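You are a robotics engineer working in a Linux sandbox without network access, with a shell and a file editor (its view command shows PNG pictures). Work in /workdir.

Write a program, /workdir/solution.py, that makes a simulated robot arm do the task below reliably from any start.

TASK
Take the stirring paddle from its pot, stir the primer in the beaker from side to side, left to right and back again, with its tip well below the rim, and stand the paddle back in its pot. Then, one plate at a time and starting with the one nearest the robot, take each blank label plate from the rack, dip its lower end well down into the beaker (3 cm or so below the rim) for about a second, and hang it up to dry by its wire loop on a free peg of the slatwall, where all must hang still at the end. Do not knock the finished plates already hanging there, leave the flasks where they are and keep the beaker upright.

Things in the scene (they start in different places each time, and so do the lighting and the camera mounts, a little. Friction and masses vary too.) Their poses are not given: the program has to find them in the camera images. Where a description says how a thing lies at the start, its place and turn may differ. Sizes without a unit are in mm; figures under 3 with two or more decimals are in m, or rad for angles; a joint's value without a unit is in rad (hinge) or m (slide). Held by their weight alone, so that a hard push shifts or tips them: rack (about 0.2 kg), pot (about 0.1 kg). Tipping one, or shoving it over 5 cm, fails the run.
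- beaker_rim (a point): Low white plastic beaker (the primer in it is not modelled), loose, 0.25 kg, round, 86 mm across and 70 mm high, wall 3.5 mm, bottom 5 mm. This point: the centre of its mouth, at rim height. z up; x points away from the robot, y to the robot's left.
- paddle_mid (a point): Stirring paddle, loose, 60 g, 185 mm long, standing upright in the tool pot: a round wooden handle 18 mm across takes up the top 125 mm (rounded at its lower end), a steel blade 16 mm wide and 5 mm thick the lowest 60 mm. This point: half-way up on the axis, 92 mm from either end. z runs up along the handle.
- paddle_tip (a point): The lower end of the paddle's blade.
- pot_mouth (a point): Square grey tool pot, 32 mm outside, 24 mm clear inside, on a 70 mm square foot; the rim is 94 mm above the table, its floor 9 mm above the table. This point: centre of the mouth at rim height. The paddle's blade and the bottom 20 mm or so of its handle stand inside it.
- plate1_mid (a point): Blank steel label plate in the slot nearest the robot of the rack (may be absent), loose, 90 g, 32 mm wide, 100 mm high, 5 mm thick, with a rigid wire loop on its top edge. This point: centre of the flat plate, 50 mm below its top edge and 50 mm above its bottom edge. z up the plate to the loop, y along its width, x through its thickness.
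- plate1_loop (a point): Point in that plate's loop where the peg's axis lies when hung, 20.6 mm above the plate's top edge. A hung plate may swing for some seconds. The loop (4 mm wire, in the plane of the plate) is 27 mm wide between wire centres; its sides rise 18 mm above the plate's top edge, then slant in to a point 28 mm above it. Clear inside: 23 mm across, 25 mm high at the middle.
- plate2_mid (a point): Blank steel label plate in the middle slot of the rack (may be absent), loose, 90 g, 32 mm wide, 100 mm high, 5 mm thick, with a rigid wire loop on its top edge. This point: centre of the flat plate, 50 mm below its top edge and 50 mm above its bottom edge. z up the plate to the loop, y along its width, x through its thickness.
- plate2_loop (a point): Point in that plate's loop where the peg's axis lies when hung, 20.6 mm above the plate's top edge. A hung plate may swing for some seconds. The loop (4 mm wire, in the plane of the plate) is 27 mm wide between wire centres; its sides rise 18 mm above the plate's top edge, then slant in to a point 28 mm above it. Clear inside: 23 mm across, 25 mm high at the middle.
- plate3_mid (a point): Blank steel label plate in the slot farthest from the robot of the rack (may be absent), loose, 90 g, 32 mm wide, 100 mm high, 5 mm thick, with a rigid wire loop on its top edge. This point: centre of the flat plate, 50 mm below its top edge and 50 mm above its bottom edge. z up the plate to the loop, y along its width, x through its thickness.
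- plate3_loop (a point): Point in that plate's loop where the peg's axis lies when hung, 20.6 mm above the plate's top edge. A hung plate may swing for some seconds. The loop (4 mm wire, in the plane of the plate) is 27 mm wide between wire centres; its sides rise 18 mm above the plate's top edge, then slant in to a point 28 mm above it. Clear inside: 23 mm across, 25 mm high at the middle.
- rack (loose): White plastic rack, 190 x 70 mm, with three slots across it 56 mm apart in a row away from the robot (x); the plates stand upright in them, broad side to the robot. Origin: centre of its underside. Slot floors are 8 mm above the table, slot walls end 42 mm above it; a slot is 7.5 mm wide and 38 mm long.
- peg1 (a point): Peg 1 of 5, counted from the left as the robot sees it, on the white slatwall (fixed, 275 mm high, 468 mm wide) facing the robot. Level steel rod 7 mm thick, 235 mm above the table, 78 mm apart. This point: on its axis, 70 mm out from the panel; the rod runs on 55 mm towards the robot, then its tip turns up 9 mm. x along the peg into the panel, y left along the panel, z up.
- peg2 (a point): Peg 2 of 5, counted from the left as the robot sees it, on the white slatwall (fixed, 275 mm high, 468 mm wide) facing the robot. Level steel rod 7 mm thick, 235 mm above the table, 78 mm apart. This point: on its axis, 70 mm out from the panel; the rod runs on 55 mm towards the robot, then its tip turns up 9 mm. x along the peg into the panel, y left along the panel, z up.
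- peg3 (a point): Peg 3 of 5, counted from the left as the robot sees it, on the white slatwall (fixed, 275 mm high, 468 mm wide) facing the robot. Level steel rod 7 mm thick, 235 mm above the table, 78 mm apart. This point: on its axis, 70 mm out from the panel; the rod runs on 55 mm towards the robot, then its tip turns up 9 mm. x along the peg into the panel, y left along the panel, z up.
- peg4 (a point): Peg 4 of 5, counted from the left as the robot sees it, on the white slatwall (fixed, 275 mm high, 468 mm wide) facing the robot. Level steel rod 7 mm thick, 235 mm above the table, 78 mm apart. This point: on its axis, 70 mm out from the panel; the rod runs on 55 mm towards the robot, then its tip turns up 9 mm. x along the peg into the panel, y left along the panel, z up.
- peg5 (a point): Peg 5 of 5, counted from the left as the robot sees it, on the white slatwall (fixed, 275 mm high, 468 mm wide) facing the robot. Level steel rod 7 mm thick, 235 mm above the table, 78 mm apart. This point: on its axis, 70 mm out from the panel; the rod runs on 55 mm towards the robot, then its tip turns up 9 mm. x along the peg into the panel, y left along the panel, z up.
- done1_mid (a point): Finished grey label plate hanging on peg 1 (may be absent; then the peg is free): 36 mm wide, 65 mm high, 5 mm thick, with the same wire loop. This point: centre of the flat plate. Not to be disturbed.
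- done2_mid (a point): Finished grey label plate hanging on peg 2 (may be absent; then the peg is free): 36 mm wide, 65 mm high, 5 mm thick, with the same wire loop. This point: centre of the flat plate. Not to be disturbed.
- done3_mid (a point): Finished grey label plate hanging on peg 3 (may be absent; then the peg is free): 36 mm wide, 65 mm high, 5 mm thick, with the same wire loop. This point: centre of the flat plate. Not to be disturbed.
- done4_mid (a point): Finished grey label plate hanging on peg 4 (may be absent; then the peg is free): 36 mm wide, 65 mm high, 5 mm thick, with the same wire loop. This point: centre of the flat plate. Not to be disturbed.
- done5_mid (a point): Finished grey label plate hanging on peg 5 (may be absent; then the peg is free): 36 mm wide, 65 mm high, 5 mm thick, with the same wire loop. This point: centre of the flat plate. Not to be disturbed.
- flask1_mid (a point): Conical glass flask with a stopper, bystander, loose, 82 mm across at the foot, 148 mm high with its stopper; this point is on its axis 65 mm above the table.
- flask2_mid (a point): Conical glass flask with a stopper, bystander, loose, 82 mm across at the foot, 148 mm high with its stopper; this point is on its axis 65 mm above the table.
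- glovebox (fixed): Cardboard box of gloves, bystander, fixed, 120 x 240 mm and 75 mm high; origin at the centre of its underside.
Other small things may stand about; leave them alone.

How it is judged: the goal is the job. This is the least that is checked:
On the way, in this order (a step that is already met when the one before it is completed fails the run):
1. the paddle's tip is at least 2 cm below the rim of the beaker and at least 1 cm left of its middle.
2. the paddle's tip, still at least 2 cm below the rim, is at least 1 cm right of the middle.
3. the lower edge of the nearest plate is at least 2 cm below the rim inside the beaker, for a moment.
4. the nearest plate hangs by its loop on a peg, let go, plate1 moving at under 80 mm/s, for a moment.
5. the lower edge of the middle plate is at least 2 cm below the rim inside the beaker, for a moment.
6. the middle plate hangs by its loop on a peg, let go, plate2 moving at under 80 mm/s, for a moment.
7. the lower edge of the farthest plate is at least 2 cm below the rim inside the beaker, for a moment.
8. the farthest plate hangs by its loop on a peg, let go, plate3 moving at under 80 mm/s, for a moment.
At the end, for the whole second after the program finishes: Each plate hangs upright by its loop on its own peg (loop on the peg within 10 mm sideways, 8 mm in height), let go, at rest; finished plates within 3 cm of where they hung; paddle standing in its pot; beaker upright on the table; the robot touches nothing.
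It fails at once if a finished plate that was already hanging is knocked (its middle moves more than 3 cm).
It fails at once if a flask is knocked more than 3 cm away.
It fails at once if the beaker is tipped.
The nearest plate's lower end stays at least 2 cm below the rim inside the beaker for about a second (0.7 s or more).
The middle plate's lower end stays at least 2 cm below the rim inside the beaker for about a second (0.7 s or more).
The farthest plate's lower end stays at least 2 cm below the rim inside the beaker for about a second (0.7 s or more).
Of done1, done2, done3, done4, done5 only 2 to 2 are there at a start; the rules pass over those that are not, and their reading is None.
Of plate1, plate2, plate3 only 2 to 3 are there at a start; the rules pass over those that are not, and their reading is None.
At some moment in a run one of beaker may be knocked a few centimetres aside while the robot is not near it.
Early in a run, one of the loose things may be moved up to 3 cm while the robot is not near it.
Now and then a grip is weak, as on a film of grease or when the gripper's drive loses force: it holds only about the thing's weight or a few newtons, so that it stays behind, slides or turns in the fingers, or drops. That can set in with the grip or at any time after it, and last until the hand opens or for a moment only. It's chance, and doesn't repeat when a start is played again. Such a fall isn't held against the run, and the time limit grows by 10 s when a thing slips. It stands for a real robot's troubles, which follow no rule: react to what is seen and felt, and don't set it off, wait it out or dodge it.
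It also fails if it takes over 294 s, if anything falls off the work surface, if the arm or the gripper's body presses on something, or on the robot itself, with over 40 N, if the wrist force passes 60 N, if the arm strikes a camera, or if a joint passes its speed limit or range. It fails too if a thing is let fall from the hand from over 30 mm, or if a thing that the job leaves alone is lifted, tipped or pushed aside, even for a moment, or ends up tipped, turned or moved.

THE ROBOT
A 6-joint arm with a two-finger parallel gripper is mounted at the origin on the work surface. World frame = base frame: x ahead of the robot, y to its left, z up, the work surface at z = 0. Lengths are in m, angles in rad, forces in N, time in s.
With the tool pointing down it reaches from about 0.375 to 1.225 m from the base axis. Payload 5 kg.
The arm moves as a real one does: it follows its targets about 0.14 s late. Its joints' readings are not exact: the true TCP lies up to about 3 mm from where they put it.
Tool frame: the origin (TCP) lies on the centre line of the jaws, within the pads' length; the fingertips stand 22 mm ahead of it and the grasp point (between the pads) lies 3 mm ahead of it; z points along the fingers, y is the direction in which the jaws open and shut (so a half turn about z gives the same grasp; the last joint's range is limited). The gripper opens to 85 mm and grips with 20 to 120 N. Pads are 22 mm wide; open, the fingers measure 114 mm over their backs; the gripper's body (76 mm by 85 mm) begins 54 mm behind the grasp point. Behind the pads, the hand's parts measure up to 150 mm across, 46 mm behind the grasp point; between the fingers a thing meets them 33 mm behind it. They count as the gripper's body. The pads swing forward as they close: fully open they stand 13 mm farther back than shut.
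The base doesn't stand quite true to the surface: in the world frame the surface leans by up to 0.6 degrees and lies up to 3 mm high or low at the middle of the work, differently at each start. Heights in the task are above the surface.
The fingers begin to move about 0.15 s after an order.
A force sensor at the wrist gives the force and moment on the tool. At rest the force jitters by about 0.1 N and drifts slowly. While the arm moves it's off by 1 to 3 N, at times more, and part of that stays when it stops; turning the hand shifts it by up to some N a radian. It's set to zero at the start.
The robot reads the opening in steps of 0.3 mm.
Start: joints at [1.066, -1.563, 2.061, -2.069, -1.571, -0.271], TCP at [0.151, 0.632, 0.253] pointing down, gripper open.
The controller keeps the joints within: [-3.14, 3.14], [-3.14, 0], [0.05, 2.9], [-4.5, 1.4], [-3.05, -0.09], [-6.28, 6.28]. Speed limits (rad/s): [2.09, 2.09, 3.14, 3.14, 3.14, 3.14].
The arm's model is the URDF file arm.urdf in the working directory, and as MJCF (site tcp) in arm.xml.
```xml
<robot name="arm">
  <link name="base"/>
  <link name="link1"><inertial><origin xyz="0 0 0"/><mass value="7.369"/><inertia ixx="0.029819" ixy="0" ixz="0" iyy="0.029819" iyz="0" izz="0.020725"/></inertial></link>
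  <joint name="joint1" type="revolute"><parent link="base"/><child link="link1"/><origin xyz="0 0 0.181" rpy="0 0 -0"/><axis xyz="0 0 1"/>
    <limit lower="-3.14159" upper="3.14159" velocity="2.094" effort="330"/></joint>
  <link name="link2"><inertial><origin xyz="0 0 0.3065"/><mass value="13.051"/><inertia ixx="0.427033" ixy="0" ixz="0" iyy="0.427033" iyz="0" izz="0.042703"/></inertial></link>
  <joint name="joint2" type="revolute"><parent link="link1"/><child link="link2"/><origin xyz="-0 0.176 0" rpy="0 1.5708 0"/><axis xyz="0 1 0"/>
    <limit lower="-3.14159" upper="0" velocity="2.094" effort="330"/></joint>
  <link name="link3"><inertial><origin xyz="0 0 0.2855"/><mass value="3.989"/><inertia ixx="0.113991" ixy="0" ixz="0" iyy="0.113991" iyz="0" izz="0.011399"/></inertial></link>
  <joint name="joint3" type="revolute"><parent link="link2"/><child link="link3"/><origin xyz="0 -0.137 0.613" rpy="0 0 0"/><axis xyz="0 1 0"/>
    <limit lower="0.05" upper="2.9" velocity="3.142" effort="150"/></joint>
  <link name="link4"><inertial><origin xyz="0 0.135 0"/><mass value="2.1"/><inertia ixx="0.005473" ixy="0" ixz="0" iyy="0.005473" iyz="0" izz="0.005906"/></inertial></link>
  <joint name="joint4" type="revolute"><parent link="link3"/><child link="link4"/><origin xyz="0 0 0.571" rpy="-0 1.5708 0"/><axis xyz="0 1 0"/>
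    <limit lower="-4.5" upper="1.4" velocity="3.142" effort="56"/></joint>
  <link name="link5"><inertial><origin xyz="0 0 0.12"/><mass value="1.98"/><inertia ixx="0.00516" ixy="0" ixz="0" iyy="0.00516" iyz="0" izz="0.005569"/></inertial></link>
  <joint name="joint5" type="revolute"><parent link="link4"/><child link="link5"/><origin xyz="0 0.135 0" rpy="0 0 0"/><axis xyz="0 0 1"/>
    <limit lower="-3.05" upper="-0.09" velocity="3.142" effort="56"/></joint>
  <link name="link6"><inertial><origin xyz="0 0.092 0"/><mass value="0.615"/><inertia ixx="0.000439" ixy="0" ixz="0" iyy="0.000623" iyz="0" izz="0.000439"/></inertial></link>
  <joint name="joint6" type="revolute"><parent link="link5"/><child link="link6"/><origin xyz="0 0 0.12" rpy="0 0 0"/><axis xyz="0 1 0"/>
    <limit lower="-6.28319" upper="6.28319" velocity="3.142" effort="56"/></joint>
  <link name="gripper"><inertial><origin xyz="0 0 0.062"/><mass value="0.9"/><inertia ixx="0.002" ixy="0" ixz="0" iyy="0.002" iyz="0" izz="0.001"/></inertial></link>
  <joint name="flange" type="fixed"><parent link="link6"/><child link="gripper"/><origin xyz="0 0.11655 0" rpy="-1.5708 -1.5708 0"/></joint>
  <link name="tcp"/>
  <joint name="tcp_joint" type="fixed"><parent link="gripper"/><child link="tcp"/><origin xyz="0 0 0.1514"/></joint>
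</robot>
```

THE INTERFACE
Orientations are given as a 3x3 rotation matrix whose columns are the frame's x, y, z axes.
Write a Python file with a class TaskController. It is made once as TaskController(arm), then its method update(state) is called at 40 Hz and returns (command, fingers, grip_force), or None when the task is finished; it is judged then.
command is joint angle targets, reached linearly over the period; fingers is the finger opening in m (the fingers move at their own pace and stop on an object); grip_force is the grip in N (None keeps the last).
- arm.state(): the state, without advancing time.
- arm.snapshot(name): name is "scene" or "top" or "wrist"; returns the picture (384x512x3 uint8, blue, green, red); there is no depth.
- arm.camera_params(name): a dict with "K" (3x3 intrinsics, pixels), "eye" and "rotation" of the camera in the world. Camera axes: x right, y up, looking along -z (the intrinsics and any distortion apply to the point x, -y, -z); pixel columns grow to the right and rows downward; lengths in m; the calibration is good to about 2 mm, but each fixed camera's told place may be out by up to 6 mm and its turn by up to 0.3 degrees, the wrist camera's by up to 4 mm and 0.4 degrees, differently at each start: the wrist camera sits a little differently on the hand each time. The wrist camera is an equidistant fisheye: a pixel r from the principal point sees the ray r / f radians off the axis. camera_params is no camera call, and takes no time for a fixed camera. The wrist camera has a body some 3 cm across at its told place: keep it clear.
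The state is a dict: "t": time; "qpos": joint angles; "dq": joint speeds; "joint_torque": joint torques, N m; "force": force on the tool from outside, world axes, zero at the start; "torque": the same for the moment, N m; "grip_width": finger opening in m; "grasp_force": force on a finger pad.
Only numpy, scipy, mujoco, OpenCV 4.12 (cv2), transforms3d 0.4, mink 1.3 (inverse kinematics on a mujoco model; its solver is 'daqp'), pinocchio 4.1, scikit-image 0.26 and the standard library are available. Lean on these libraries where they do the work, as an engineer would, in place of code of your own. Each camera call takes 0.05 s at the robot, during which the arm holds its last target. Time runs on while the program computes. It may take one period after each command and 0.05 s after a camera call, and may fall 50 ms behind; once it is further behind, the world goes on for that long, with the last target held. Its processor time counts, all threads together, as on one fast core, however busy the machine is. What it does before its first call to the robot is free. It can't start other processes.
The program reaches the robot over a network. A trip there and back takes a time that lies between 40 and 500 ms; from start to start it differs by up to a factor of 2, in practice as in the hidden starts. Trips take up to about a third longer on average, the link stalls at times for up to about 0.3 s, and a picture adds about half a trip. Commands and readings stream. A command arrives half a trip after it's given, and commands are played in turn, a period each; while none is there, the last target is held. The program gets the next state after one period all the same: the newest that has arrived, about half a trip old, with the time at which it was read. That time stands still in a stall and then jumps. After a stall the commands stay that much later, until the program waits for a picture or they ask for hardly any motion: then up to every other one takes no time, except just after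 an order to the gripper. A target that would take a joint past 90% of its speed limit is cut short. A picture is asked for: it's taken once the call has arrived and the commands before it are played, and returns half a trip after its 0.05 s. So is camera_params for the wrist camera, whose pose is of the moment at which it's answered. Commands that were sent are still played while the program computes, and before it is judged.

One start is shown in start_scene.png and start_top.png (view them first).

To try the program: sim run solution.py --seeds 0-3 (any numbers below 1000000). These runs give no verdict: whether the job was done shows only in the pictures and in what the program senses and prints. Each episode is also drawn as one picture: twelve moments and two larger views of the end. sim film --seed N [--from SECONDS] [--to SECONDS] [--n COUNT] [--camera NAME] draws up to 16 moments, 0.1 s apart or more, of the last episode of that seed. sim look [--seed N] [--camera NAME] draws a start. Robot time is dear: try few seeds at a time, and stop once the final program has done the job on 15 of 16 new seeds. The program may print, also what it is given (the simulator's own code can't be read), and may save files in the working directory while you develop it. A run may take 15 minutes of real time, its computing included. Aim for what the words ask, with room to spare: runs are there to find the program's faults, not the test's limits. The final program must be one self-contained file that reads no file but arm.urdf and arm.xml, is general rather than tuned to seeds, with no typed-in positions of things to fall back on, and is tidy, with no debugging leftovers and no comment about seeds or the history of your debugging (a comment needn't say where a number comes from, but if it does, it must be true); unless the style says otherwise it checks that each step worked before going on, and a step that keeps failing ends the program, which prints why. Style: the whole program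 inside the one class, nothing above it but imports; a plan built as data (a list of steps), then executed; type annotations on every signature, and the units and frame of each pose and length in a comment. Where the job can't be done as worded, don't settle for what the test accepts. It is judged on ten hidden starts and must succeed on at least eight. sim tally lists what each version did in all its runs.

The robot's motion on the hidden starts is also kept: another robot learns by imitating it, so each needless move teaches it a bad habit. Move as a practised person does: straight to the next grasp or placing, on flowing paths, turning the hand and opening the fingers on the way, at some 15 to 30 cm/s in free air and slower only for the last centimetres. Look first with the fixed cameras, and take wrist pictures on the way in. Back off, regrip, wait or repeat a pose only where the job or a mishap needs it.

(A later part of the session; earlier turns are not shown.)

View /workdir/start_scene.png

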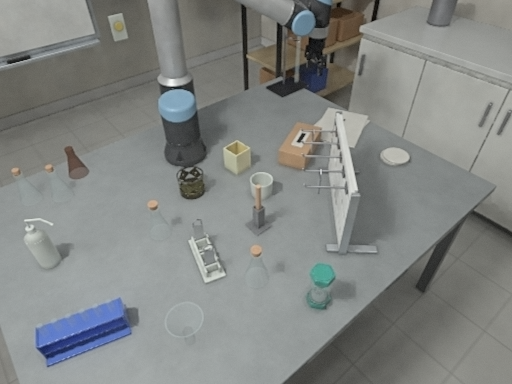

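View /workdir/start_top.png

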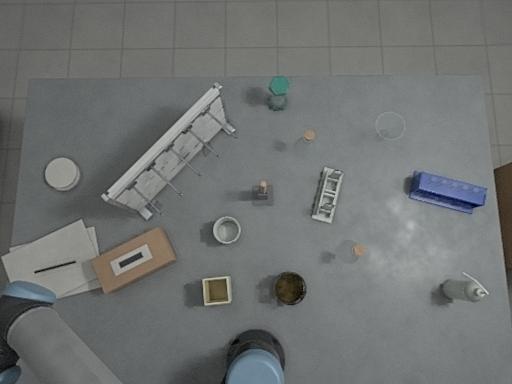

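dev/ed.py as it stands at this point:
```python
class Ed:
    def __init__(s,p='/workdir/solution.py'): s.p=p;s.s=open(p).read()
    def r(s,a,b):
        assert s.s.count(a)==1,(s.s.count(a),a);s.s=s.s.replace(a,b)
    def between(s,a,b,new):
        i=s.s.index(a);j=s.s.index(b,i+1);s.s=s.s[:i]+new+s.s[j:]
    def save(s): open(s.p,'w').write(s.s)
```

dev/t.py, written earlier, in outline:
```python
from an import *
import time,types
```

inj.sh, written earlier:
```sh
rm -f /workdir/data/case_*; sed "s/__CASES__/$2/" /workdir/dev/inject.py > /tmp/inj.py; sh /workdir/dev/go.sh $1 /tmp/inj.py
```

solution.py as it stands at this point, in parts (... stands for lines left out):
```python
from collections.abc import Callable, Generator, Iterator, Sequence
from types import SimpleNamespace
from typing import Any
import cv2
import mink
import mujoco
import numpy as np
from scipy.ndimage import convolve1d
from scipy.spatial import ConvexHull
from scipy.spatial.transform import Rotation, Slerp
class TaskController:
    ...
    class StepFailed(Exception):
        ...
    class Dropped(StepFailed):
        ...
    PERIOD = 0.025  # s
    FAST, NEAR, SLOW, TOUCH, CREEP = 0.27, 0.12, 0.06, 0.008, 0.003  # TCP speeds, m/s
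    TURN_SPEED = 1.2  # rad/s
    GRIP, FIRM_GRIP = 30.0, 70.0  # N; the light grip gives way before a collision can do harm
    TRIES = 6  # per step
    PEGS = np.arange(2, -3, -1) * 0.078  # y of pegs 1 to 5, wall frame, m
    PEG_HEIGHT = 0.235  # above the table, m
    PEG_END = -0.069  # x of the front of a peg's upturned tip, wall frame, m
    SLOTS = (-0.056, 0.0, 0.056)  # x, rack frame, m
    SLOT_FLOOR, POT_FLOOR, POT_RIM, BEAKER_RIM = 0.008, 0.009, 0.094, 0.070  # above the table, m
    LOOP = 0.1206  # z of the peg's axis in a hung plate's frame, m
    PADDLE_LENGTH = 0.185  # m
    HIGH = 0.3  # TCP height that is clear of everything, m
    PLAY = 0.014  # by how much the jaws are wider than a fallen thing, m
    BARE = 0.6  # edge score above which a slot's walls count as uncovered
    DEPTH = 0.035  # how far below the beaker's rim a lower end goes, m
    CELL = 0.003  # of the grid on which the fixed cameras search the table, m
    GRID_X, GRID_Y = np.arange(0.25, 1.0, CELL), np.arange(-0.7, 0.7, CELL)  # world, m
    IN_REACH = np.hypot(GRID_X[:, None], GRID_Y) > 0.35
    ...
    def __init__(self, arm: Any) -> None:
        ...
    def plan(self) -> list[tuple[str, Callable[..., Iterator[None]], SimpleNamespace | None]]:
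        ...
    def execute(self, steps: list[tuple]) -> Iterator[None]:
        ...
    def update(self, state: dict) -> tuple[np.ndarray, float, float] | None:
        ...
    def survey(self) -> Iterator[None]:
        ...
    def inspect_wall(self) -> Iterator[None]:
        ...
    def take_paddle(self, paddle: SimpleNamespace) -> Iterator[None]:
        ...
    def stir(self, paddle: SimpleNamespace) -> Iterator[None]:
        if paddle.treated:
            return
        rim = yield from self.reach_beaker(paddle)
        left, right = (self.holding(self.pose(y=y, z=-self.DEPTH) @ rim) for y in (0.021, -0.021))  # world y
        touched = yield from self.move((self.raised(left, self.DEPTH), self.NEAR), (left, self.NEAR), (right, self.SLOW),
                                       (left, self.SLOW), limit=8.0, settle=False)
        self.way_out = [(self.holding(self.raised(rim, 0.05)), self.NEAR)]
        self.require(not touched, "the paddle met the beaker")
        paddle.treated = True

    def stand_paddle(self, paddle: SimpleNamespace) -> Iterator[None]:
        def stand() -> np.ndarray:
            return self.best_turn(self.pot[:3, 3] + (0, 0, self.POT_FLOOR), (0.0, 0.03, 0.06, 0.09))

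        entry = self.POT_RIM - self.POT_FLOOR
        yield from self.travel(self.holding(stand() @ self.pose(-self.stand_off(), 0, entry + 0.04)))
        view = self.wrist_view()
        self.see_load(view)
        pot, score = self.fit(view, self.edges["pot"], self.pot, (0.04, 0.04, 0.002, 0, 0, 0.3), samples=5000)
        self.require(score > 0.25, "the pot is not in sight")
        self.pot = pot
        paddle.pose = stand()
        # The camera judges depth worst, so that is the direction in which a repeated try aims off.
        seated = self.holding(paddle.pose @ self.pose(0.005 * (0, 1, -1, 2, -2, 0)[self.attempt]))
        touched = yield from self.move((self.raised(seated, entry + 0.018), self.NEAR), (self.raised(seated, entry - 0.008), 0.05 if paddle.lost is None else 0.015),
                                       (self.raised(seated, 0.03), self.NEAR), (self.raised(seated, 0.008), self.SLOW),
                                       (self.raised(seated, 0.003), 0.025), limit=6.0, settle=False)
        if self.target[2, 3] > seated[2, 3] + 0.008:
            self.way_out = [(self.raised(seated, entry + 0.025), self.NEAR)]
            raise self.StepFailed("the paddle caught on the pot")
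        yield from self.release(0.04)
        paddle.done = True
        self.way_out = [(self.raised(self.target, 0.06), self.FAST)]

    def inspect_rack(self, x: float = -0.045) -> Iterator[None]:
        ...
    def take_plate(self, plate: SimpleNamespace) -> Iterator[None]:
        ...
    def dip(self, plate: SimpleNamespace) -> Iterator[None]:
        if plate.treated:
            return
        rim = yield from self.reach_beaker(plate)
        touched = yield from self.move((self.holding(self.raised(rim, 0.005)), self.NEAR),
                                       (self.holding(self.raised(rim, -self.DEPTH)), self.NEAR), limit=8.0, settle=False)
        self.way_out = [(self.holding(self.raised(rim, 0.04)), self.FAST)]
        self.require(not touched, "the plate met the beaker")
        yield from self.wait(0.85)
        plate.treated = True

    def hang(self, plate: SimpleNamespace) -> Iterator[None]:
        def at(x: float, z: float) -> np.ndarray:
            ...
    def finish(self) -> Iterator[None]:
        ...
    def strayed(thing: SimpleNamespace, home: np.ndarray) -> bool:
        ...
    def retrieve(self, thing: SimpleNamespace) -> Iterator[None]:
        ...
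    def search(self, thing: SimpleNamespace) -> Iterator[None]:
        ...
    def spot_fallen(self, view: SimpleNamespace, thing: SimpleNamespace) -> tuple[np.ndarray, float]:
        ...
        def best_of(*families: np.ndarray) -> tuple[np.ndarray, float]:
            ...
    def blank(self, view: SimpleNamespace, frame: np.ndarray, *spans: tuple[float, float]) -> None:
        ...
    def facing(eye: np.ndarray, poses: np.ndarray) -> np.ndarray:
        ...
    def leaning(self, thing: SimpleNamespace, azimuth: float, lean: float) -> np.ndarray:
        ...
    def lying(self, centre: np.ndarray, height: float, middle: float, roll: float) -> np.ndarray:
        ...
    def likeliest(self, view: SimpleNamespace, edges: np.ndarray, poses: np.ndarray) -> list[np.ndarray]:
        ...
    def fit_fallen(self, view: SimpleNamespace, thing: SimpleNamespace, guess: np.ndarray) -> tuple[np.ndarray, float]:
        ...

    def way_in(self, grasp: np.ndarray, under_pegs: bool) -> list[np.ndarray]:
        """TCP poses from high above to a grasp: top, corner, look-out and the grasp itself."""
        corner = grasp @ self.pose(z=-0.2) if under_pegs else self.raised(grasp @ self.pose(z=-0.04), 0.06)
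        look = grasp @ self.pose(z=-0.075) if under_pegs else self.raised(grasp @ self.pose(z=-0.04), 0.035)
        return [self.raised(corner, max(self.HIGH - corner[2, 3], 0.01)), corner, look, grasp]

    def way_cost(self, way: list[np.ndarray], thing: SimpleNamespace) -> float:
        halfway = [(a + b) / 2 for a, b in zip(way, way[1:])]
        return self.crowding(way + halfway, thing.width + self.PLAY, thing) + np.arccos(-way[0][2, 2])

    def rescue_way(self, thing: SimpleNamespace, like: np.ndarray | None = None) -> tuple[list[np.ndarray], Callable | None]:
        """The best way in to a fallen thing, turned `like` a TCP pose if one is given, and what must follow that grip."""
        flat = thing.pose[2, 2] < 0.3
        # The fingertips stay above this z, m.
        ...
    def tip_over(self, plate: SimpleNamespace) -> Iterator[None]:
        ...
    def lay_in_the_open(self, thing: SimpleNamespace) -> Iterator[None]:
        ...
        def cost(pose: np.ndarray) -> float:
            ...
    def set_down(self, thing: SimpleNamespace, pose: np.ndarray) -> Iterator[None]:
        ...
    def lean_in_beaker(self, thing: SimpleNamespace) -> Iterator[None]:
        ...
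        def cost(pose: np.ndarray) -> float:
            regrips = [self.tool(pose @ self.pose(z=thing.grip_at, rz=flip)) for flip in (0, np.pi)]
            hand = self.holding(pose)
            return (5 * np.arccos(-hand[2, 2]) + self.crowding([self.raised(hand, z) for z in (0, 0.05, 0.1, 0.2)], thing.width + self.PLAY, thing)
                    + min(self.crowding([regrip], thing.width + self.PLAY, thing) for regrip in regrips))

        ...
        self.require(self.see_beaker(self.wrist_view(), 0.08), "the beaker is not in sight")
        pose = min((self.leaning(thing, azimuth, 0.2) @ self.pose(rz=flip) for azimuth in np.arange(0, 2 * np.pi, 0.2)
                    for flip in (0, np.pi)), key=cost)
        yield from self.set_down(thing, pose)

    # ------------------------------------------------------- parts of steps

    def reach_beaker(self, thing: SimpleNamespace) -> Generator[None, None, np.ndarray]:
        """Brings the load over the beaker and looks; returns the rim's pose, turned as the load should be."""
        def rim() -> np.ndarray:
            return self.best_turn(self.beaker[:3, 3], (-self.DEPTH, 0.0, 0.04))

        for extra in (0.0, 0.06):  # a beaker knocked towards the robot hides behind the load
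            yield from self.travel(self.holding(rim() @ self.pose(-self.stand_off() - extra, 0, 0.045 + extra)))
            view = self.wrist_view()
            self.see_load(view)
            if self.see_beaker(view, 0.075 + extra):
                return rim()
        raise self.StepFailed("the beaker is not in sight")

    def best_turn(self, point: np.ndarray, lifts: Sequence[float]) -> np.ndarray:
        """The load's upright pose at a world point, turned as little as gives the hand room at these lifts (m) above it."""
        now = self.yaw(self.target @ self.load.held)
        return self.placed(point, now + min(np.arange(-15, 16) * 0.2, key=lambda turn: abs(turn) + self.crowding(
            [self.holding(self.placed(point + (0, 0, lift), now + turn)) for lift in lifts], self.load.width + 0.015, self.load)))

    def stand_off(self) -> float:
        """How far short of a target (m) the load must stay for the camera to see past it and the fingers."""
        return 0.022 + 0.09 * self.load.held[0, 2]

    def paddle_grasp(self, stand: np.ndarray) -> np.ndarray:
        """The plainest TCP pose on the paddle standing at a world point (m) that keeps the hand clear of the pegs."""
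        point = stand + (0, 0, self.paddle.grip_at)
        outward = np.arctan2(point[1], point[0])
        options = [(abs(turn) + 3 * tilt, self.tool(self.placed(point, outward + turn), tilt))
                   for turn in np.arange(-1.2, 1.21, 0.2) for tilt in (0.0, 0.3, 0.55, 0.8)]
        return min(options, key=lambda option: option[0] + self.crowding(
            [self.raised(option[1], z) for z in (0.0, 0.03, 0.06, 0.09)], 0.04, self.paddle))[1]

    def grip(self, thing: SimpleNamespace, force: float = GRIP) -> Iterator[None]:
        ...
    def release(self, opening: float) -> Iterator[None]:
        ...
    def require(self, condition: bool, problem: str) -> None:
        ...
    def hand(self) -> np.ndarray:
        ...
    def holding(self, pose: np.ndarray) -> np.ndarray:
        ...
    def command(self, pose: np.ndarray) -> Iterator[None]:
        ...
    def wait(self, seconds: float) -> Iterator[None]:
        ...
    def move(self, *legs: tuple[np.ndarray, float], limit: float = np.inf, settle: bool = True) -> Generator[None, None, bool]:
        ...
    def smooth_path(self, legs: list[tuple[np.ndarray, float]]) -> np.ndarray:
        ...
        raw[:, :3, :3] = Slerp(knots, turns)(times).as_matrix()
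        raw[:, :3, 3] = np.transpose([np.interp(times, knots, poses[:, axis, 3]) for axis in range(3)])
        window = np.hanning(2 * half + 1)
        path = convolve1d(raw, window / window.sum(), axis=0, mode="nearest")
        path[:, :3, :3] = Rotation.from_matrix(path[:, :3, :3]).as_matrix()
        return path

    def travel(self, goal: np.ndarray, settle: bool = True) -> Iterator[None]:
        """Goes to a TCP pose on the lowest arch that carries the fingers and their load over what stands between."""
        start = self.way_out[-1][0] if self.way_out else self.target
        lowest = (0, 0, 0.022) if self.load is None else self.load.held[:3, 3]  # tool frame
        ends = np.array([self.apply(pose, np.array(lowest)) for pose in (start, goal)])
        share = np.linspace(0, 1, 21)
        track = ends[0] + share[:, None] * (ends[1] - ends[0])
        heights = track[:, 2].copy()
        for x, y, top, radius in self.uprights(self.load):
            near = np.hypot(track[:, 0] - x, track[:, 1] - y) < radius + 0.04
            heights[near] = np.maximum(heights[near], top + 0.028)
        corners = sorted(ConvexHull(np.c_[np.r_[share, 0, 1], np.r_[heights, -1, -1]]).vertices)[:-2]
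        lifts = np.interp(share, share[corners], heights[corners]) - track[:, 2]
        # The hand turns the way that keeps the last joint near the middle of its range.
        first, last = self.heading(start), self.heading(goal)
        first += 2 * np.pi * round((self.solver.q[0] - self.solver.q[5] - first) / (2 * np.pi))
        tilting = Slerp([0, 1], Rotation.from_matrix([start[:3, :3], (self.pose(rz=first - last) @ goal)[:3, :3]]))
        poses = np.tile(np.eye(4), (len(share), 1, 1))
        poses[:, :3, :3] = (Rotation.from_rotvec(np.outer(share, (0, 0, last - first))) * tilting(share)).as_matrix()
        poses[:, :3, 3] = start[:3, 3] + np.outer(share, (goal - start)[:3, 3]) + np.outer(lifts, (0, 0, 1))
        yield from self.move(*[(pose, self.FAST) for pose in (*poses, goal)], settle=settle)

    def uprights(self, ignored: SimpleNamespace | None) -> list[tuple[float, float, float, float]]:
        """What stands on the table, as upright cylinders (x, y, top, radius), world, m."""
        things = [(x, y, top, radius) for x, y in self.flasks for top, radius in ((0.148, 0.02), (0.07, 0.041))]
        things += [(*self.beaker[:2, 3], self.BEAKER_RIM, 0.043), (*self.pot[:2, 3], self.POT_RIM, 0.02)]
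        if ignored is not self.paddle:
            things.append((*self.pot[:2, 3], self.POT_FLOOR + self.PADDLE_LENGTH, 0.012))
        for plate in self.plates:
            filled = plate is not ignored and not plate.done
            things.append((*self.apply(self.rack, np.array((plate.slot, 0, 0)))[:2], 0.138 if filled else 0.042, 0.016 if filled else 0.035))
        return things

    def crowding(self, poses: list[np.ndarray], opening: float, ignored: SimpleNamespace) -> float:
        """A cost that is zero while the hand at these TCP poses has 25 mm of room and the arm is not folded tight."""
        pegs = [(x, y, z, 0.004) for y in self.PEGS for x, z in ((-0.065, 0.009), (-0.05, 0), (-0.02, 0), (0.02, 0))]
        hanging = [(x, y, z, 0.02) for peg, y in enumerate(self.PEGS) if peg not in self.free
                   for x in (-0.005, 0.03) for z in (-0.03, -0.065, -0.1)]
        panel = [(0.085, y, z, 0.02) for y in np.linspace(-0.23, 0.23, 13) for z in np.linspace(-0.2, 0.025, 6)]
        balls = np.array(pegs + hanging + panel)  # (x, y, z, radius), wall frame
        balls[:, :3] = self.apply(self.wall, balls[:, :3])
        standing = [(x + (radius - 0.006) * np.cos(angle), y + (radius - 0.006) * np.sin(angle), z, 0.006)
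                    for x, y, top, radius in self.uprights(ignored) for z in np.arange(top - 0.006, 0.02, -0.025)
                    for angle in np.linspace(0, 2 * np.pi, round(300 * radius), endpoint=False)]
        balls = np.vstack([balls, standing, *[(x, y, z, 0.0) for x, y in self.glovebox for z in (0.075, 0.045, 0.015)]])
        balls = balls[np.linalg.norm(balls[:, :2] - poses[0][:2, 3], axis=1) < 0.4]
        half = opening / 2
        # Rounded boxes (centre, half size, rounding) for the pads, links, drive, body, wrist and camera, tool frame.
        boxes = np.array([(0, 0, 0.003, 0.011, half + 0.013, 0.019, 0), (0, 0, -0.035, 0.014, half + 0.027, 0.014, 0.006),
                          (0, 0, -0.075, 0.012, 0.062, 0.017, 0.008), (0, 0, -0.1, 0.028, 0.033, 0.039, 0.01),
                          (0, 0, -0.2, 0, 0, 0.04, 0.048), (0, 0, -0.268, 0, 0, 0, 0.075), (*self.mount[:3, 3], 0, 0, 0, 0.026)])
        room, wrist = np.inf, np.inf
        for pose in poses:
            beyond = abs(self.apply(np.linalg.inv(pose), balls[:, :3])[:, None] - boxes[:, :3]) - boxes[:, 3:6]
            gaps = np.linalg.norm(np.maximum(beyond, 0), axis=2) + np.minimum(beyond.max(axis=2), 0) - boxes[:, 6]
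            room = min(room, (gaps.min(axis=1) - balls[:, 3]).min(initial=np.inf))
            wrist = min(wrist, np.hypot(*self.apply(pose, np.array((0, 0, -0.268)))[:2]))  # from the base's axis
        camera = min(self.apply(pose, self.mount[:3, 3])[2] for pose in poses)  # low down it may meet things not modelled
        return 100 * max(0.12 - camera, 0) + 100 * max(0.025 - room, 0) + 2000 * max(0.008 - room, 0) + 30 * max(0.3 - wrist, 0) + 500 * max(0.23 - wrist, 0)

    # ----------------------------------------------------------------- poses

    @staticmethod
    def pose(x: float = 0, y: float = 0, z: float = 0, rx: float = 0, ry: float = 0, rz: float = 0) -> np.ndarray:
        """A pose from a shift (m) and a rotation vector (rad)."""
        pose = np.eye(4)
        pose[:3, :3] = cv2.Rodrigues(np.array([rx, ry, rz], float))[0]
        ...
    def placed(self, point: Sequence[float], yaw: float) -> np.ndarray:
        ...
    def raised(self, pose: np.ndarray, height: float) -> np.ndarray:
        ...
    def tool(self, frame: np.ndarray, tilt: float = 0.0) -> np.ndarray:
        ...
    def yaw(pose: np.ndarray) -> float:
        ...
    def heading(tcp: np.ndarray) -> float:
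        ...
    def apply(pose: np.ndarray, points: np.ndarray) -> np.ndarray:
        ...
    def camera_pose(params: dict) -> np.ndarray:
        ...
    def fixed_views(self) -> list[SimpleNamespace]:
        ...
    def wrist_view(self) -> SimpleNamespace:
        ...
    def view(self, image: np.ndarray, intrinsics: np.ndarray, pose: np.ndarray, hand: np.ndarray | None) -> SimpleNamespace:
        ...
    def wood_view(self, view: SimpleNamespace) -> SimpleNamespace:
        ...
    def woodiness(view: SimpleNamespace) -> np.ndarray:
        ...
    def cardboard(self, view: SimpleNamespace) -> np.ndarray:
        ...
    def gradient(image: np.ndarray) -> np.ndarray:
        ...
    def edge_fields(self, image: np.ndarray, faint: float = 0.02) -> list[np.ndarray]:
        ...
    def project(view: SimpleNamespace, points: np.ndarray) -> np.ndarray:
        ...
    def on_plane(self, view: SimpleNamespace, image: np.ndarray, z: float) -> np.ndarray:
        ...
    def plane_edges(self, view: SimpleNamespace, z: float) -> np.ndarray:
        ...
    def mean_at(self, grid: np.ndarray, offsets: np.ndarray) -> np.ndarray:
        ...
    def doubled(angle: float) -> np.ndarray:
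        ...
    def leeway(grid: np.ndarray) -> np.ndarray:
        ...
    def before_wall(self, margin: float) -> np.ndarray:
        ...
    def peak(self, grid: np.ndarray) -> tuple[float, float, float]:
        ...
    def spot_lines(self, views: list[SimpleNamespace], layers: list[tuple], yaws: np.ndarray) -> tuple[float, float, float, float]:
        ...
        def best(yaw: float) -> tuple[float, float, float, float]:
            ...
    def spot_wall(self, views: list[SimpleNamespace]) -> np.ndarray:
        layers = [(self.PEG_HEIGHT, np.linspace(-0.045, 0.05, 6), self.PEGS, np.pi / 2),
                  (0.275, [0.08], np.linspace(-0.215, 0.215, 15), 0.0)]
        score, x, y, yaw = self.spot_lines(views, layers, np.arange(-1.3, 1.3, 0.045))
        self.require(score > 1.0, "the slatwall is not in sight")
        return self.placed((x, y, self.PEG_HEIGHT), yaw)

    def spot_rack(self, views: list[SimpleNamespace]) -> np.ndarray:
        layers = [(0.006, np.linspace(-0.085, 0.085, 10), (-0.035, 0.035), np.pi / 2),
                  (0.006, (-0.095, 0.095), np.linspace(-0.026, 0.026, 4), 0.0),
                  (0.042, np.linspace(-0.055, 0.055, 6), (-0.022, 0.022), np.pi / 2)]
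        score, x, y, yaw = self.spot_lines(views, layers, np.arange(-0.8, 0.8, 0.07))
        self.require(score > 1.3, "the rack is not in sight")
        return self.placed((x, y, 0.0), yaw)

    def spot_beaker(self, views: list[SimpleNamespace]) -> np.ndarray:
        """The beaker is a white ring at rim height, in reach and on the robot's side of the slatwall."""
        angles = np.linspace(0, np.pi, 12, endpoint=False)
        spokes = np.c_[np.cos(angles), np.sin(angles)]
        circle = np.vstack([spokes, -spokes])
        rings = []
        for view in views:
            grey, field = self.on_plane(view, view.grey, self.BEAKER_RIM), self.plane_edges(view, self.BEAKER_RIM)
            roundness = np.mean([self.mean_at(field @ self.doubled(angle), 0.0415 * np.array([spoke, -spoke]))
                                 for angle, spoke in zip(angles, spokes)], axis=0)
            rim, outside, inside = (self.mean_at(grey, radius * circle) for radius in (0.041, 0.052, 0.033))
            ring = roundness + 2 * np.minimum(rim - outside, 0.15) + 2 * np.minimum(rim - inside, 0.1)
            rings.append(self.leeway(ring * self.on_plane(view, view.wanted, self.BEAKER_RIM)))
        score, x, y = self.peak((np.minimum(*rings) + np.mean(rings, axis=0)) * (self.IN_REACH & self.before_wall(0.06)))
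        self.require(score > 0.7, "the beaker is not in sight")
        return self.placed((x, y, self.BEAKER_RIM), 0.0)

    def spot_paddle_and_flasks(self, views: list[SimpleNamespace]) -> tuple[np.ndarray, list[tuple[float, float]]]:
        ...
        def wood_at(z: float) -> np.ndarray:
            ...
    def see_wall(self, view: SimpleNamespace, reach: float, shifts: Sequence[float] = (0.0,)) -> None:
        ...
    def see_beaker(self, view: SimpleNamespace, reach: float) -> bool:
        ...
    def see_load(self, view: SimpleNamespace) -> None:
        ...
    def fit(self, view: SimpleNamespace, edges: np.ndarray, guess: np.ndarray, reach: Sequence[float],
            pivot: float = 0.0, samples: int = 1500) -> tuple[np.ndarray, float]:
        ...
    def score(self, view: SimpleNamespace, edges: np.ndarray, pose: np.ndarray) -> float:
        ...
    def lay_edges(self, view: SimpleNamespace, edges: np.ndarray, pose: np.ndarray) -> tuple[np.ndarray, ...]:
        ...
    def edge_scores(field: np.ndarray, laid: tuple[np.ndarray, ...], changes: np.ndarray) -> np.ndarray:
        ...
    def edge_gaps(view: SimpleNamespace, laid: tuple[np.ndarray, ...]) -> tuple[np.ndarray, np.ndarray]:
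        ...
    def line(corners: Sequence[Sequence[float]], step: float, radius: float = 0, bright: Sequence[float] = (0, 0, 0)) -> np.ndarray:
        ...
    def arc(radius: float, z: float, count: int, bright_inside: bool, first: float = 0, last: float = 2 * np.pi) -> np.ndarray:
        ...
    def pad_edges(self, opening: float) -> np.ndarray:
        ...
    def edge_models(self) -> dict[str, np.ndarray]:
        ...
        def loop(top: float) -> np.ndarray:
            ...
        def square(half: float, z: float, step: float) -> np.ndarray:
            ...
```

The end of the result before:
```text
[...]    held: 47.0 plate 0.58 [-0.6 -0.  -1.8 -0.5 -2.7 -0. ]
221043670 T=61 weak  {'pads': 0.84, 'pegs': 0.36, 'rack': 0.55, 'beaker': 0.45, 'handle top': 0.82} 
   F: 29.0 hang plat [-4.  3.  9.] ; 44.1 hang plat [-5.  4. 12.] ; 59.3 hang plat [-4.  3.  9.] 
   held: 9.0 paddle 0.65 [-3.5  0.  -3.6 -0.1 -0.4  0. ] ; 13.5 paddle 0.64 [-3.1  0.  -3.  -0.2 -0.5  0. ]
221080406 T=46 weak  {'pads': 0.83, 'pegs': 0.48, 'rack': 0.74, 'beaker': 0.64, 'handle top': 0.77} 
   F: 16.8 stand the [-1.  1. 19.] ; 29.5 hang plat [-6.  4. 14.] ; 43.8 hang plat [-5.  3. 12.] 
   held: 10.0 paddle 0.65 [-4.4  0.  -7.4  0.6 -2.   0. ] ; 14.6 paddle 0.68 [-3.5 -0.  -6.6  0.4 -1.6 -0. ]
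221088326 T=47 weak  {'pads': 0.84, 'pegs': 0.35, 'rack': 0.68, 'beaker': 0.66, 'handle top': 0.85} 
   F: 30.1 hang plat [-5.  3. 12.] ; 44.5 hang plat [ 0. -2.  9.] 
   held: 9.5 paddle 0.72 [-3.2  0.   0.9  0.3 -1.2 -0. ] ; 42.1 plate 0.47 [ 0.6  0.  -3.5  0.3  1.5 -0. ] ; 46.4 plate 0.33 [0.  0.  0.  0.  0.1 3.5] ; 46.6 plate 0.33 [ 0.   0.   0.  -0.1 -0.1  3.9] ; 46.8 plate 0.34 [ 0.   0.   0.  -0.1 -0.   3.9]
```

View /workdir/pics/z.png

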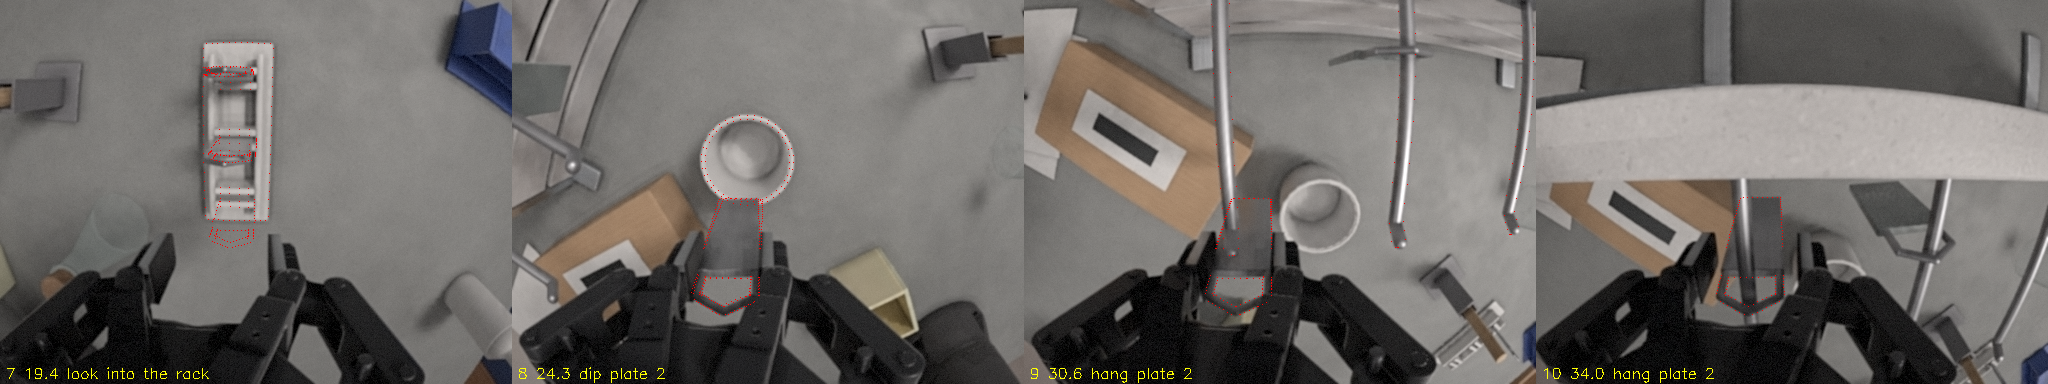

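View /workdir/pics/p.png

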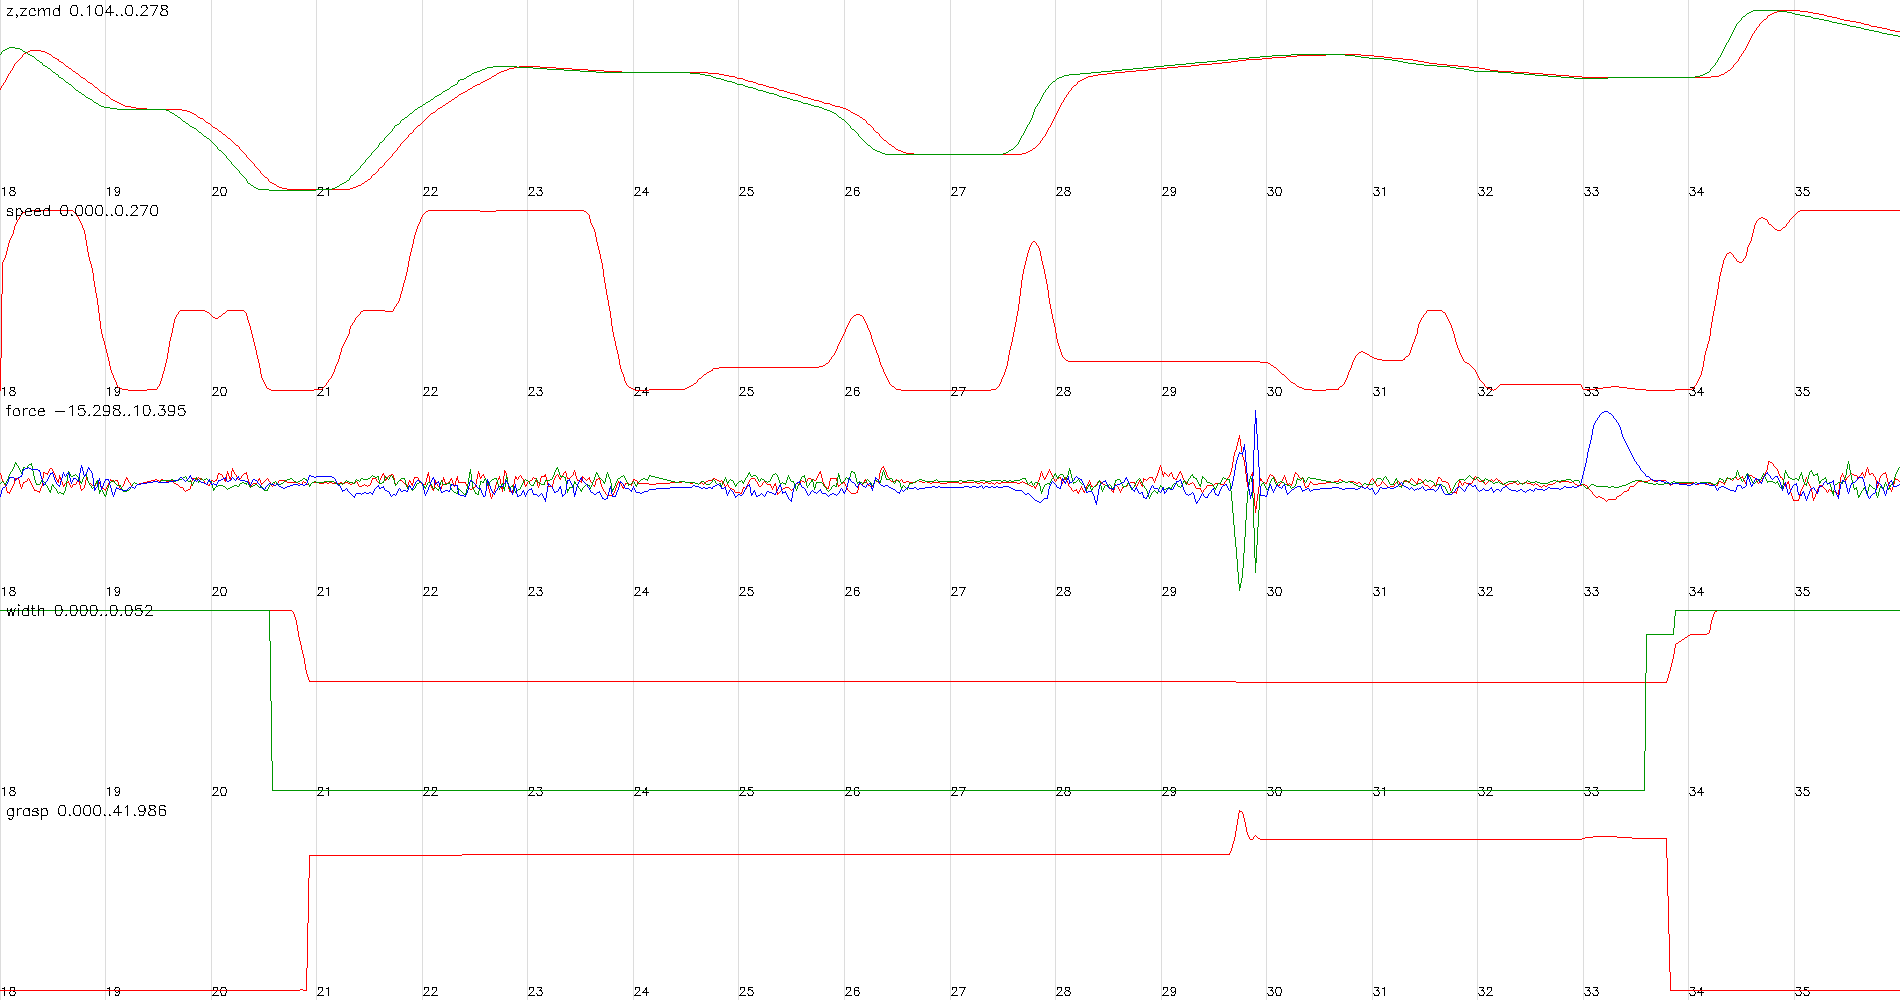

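```bash
cd /workdir/dev && cp ../solution.py v11.py && python - <<'E'
from ed import Ed
e=Ed()
e.r('score > 1.0, "the slatwall','score > 1.2, "the slatwall')
e.r('score > 1.3, "the rack','score > 1.5, "the rack')
e.r('score > 0.7, "the beaker','score > 1.0, "the beaker')
e.between("    def reach_beaker(","    def stand_off(",'''    def reach_beaker(self) -> Generator[None, None, np.ndarray]:
        """Brings the load over the beaker and looks; returns its pose at the rim, turned and leant to give the hand room."""
        def rim() -> np.ndarray:
            return self.best_turn(self.beaker[:3, 3], (-self.DEPTH, 0.0, 0.04), (0.0, 0.12, 0.24))

        for extra in (0.0, 0.06):  # a beaker knocked towards the robot hides behind the load
            yield from self.travel(self.holding(self.raised(rim() @ self.pose(-self.stand_off() - extra), 0.045 + extra)))
            view = self.wrist_view()
            self.see_load(view)
            if self.see_beaker(view, 0.075 + extra):
                return rim()
        raise self.StepFailed("the beaker is not in sight")

    def best_turn(self, point: np.ndarray, lifts: Sequence[float], leans: Sequence[float] = (0.0,)) -> np.ndarray:
        """The load's pose at a world point (m) that gives the hand room at these lifts (m) above it.

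        It is turned as little as may be, and leans away from the slatwall by one of `leans` (rad).
        """
        now = self.yaw(self.target @ self.load.held)
        options = [(abs(turn) + 4 * lean, self.pose(*point + 0.015 * lean * self.wall[:3, 0], *-lean * self.wall[:3, 1]) @ self.pose(rz=now + turn))
                   for turn in np.arange(-15, 16) * 0.2 for lean in leans]
        balls = self.obstacles(self.load)
        return self.cheapest(options, lambda pose: self.crowding(
            [self.holding(self.raised(pose, lift)) for lift in lifts], self.load.width + 0.015, balls))

    @staticmethod
    def cheapest(options: list[tuple[float, Any]], surcharge: Callable[[Any], float]) -> Any:
        """Of options given as (cost, choice), the choice whose cost plus surcharge is least."""
        least, best = np.inf, None
        for cost, choice in sorted(options, key=lambda option: option[0]):
            if cost >= least:
                break
            total = cost + surcharge(choice)
            if total < least:
                least, best = total, choice
        return best

''')
e.r("self.reach_beaker(paddle)","self.reach_beaker()");e.r("self.reach_beaker(plate)","self.reach_beaker()")
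e.r('''        return min(options, key=lambda option: option[0] + self.crowding(
            [self.raised(option[1], z) for z in (0.0, 0.03, 0.06, 0.09)], 0.04, self.paddle))[1]
''','''        balls = self.obstacles(self.paddle)
        return self.cheapest(options, lambda grasp: self.crowding([self.raised(grasp, z) for z in (0.0, 0.03, 0.06, 0.09)], 0.04, balls))
''')
e.between("    def travel(","    def uprights(",'''    def travel(self, goal: np.ndarray, settle: bool = True) -> Iterator[None]:
        """Goes to a TCP pose on the flattest curve that passes over what stands between and clear of the pegs' tips."""
        start = self.way_out[-1][0] if self.way_out else self.target
        share = np.linspace(0, 1, 21)
        # The hand turns the way that keeps the last joint near the middle of its range.
        first, last = self.heading(start), self.heading(goal)
        first += 2 * np.pi * round((self.solver.q[0] - self.solver.q[5] - first) / (2 * np.pi))
        tilting = Slerp([0, 1], Rotation.from_matrix([start[:3, :3], (self.pose(rz=first - last) @ goal)[:3, :3]]))
        poses = np.tile(np.eye(4), (len(share), 1, 1))
        poses[:, :3, :3] = (Rotation.from_rotvec(np.outer(share, (0, 0, last - first))) * tilting(share)).as_matrix()
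        poses[:, :3, 3] = start[:3, 3] + np.outer(share, (goal - start)[:3, 3])

        def bow(needs: np.ndarray) -> np.ndarray:
            """The least convex detour (m) that is zero at both ends and meets the needs (m) between them."""
            needs = np.r_[0, needs[1:-1], 0]
            corners = sorted(ConvexHull(np.c_[np.r_[share, 0, 1], np.r_[needs, -1, -1]]).vertices)[:-2]
            return np.interp(share, share[corners], needs[corners])

        x, y, z = (poses @ ((0, 0, 0.022, 1) if self.load is None else self.load.held[:, 3]))[:, :3].T  # the lowest point
        heights = [np.where(np.hypot(x - there_x, y - there_y) < radius + 0.04, top + 0.028, 0)
                   for there_x, there_y, top, radius in self.uprights(self.load)]
        poses[:, 2, 3] += bow(np.maximum(np.max(heights, axis=0) - z, 0))
        overlaps = np.array([self.peg_overlap(pose) for pose in poses])
        poses[:, :3, 3] -= np.outer(bow(np.maximum(overlaps - np.linspace(overlaps[0], overlaps[-1], len(share)), 0)), self.wall[:3, 0])
        yield from self.move(*[(pose, self.FAST) for pose in (*poses, goal)], settle=settle)

    def peg_overlap(self, tcp: np.ndarray) -> float:
        """How far (m) the hand must go back from the slatwall for its parts at the pegs' height to be 15 mm from their tips."""
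        boxes = self.hand_boxes(self.fingers if self.load is None else self.load.width)
        in_wall = np.linalg.inv(self.wall) @ tcp
        centres, extents = self.apply(in_wall, boxes[:, :3]), boxes[:, 3:6] @ abs(in_wall[:3, :3]).T + boxes[:, 6:]
        level = (abs(centres[:, 1:] - (0, 0.005)) < extents[:, 1:] + (0.18, 0.015)).all(axis=1)
        return float((centres + extents - self.PEG_END + 0.015)[level, 0].max(initial=0.0))

''')
e.between("    def crowding(","    # ----------------------------------------------------------------- poses",'''    def obstacles(self, ignored: SimpleNamespace) -> np.ndarray:
        """All that the hand may meet, as balls (x, y, z, radius), world, m."""
        pegs = [(x, y, z, 0.004) for y in self.PEGS for x, z in ((-0.065, 0.009), (-0.05, 0), (-0.02, 0), (0.02, 0))]
        hanging = [(x, y, z, 0.02) for peg, y in enumerate(self.PEGS) if peg not in self.free
                   for x in (-0.005, 0.03) for z in (-0.03, -0.065, -0.1)]
        panel = [(0.085, y, z, 0.02) for y in np.linspace(-0.23, 0.23, 13) for z in np.linspace(-0.2, 0.025, 6)]
        balls = np.array(pegs + hanging + panel)  # wall frame so far
        balls[:, :3] = self.apply(self.wall, balls[:, :3])
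        standing = [(x + (radius - 0.006) * np.cos(angle), y + (radius - 0.006) * np.sin(angle), z, 0.006)
                    for x, y, top, radius in self.uprights(ignored) for z in np.arange(top - 0.006, 0.02, -0.025)
                    for angle in np.linspace(0, 2 * np.pi, round(300 * radius), endpoint=False)]
        return np.vstack([balls, standing, *[(x, y, z, 0.0) for x, y in self.glovebox for z in (0.075, 0.045, 0.015)]])

    def hand_boxes(self, opening: float) -> np.ndarray:
        """The hand at an opening (m) as rounded boxes (centre, half size, rounding), tool frame, m."""
        return np.array([(0, 0, 0.003, 0.011, opening / 2 + 0.013, 0.019, 0),  # pads
                         (0, 0, -0.035, 0.014, opening / 2 + 0.027, 0.014, 0.006),  # links
                         (0, 0, -0.075, 0.012, 0.062, 0.017, 0.008),  # drive
                         (0, 0, -0.1, 0.028, 0.033, 0.039, 0.01),  # body
                         (0, 0, -0.2, 0, 0, 0.04, 0.048), (0, 0, -0.268, 0, 0, 0, 0.075),  # wrist
                         (*self.mount[:3, 3], 0, 0, 0, 0.026)])  # camera

    def crowding(self, poses: list[np.ndarray], opening: float, balls: np.ndarray) -> float:
        """A cost that is zero while the hand at these TCP poses is 25 mm from the balls and the arm is not folded tight."""
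        boxes, room = self.hand_boxes(opening), np.inf
        for pose in poses:
            local = self.apply(np.linalg.inv(pose), balls[:, :3])
            near = np.hypot(local[:, 0], local[:, 1]) < 0.16
            beyond = abs(local[near, None] - boxes[:, :3]) - boxes[:, 3:6]
            gaps = np.linalg.norm(np.maximum(beyond, 0), axis=2) + np.minimum(beyond.max(axis=2), 0) - boxes[:, 6]
            room = min(room, (gaps.min(axis=1) - balls[near, 3]).min(initial=np.inf))
        wrist = min(np.hypot(*self.apply(pose, np.array((0, 0, -0.268)))[:2]) for pose in poses)  # from the base's axis, m
        camera = min(self.apply(pose, self.mount[:3, 3])[2] for pose in poses)  # low down it may meet things not modelled
        return (100 * max(0.025 - room, 0) + 2000 * max(0.008 - room, 0) + 100 * max(0.12 - camera, 0)
                + 30 * max(0.3 - wrist, 0) + 500 * max(0.23 - wrist, 0))

''')
e.r('''    def way_cost(self, way: list[np.ndarray], thing: SimpleNamespace) -> float:
        halfway = [(a + b) / 2 for a, b in zip(way, way[1:])]
        return self.crowding(way + halfway, thing.width + self.PLAY, thing)''','''    def way_cost(self, way: list[np.ndarray], thing: SimpleNamespace) -> float:
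        halfway = [(a + b) / 2 for a, b in zip(way, way[1:])]
        return self.crowding(way + halfway, thing.width + self.PLAY, self.obstacles(thing))''')
e.r('''            return (5 * np.arccos(-hand[2, 2]) + self.crowding([self.raised(hand, z) for z in (0, 0.05, 0.1, 0.2)], thing.width + self.PLAY, thing)
                    + min(self.crowding([regrip], thing.width + self.PLAY, thing) for regrip in regrips))
''','''            opening, balls = thing.width + self.PLAY, self.obstacles(thing)
            return (5 * np.arccos(-hand[2, 2]) + self.crowding([self.raised(hand, z) for z in (0, 0.05, 0.1, 0.2)], opening, balls)
                    + min(self.crowding([regrip], opening, balls) for regrip in regrips))
''')
e.r("(self.raised(seated, 0.008), self.SLOW),\n                                       (self.raised(seated, 0.003), 0.025)","(self.raised(seated, 0.01), self.SLOW),\n                                       (self.raised(seated, 0.005), 0.025)")
e.r("seated[2, 3] + 0.008:","seated[2, 3] + 0.012:")
e.save()
E
cd ..; cat dev/inj.sh dev/inj*.py | head -60; grep -n "crowding" solution.py; python - <<'E'
import sys;sys.path.insert(0,'dev')
from t import *
L=load(220951444);k=state(L);pl=k.plates[1];k.load=pl;k.paddle.pose=k.pot;k.plates[0].done=True
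pl.held=np.linalg.inv(k.tool(k.pose(z=.102)))
for dx in (-.06,-.02,0,.02,.035):
    k.target=k.tool(k.pose(.44,-.3,.2));p=k.beaker[:3,3]+dx*k.wall[:3,0];t=time.time();r=k.best_turn(p,(-.035,0,.04),(0,.12,.24))
    print(dx,round(k.yaw(r),2),round(np.arccos(r[2,2]),2),k.crowding([k.holding(k.raised(r,z)) for z in(-.035,0,.04)],.047,k.obstacles(pl)),time.time()-t)
    k.target=k.holding(k.raised(r,.04));got=[]
    k.solver.update(np.array([0.3,-1.5,2,-2,-1.57,.3-k.heading(k.target)]))
    k.move=lambda *legs,**kw:got.extend(l[0] for l in legs) or iter(())
    t=time.time();list(k.travel(k.holding(k.wall@k.pose(-.088,.078,.016-k.LOOP))));print('  ',[round(1e3*k.apply(np.linalg.inv(k.wall),g[:3,3])[0]) for g in got[::2]],[round(1e3*k.peg_overlap(g)) for g in got[::2]],round(time.time()-t,3))
E
```

```text
rm -f /workdir/data/case_*; sed "s/__CASES__/$2/" /workdir/dev/inject.py > /tmp/inj.py; sh /workdir/dev/go.sh $1 /tmp/inj.py

_B2=TaskController
class TaskController(_B2):
    """Opens the fingers once, at a chosen moment, to provoke a drop."""
    CASES=__CASES__
    def __init__(s,arm):
        super().__init__(arm);import os
        k=0
        while True:
            try: os.close(os.open('/workdir/data/case_%d'%k,os.O_CREAT|os.O_EXCL));break
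            except FileExistsError: k+=1
        s.case=s.CASES[k%len(s.CASES)];s.tk=0;s.op=0;print('CASE',s.case)
    def update(s,st):
        r=super().update(st)
        if r is None: return r
        if s.state['t']>115 or s.attempt>1: s.program=iter(())
        if s.cur.startswith(s.case[0]) and s.load is not None: s.tk+=1
        if s.tk==int(s.case[1]*40) and s.op==0: s.op=1
        if 1<=s.op<=s.case[2]: s.op+=1;return r[0],s.load.width+.012 if s.load else r[1],r[2]
        if s.op and s.load is None and s.cur[:4]=='take' and s.case[0][:3] in('sti','sta') and s.paddle.done: s.program=iter(())
        if s.op and any(p.done and not p.absent for p in s.plates) and s.case[0][:3] in('dip','han') and s.state['t']>s.L['steps'][-1][0]+.8: s.program=iter(())
        if s.case[0][:3] in('sti','sta') and s.cur.startswith('look') and s.state['t']>s.L['steps'][-1][0]+.8: s.program=iter(())
        return r
491:        return self.crowding(way + halfway, thing.width + self.PLAY, self.obstacles(thing)) + np.arccos(-way[0][2, 2])
581:            return (5 * np.arccos(-hand[2, 2]) + self.crowding([self.raised(hand, z) for z in (0, 0.05, 0.1, 0.2)], opening, balls)
582:                    + min(self.crowding([regrip], opening, balls) for regrip in regrips))
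615:        return self.cheapest(options, lambda pose: self.crowding(
641:        return self.cheapest(options, lambda grasp: self.crowding([self.raised(grasp, z) for z in (0.0, 0.03, 0.06, 0.09)], 0.04, balls))
800:    def crowding(self, poses: list[np.ndarray], opening: float, balls: np.ndarray) -> float:
-0.06 0.0 0.0 0 0.008829832077026367
   [-194, -183, -173, -162, -152, -141, -130, -120, -109, -99, -88] [0, 0, 0, 0, 0, 0, 0, 0, 1, 8, 16] 0.004
-0.02 -0.2 0.0 0 0.008593082427978516
   [-154, -147, -141, -134, -128, -121, -114, -108, -101, -95, -88] [0, 0, 0, 0, 0, 0, 4, 7, 10, 13, 16] 0.003
0 -0.2 0.12 0 0.011646032333374023
   [-144, -139, -133, -128, -122, -116, -111, -105, -99, -94, -88] [0, 0, 0, 0, 1, 4, 7, 9, 12, 14, 16] 0.003
0.02 -0.01 0.24 0 0.014614105224609375
   [-135, -130, -125, -121, -116, -111, -107, -102, -97, -93, -88] [0, 0, 0, 0, 1, 4, 7, 9, 12, 14, 16] 0.004
0.035 -0.01 0.24 0.9941325937526203 0.027248620986938477
   [-120, -117, -115, -112, -109, -105, -102, -98, -95, -92, -88] [6, 7, 8, 7, 8, 10, 12, 13, 14, 15, 16] 0.004
```

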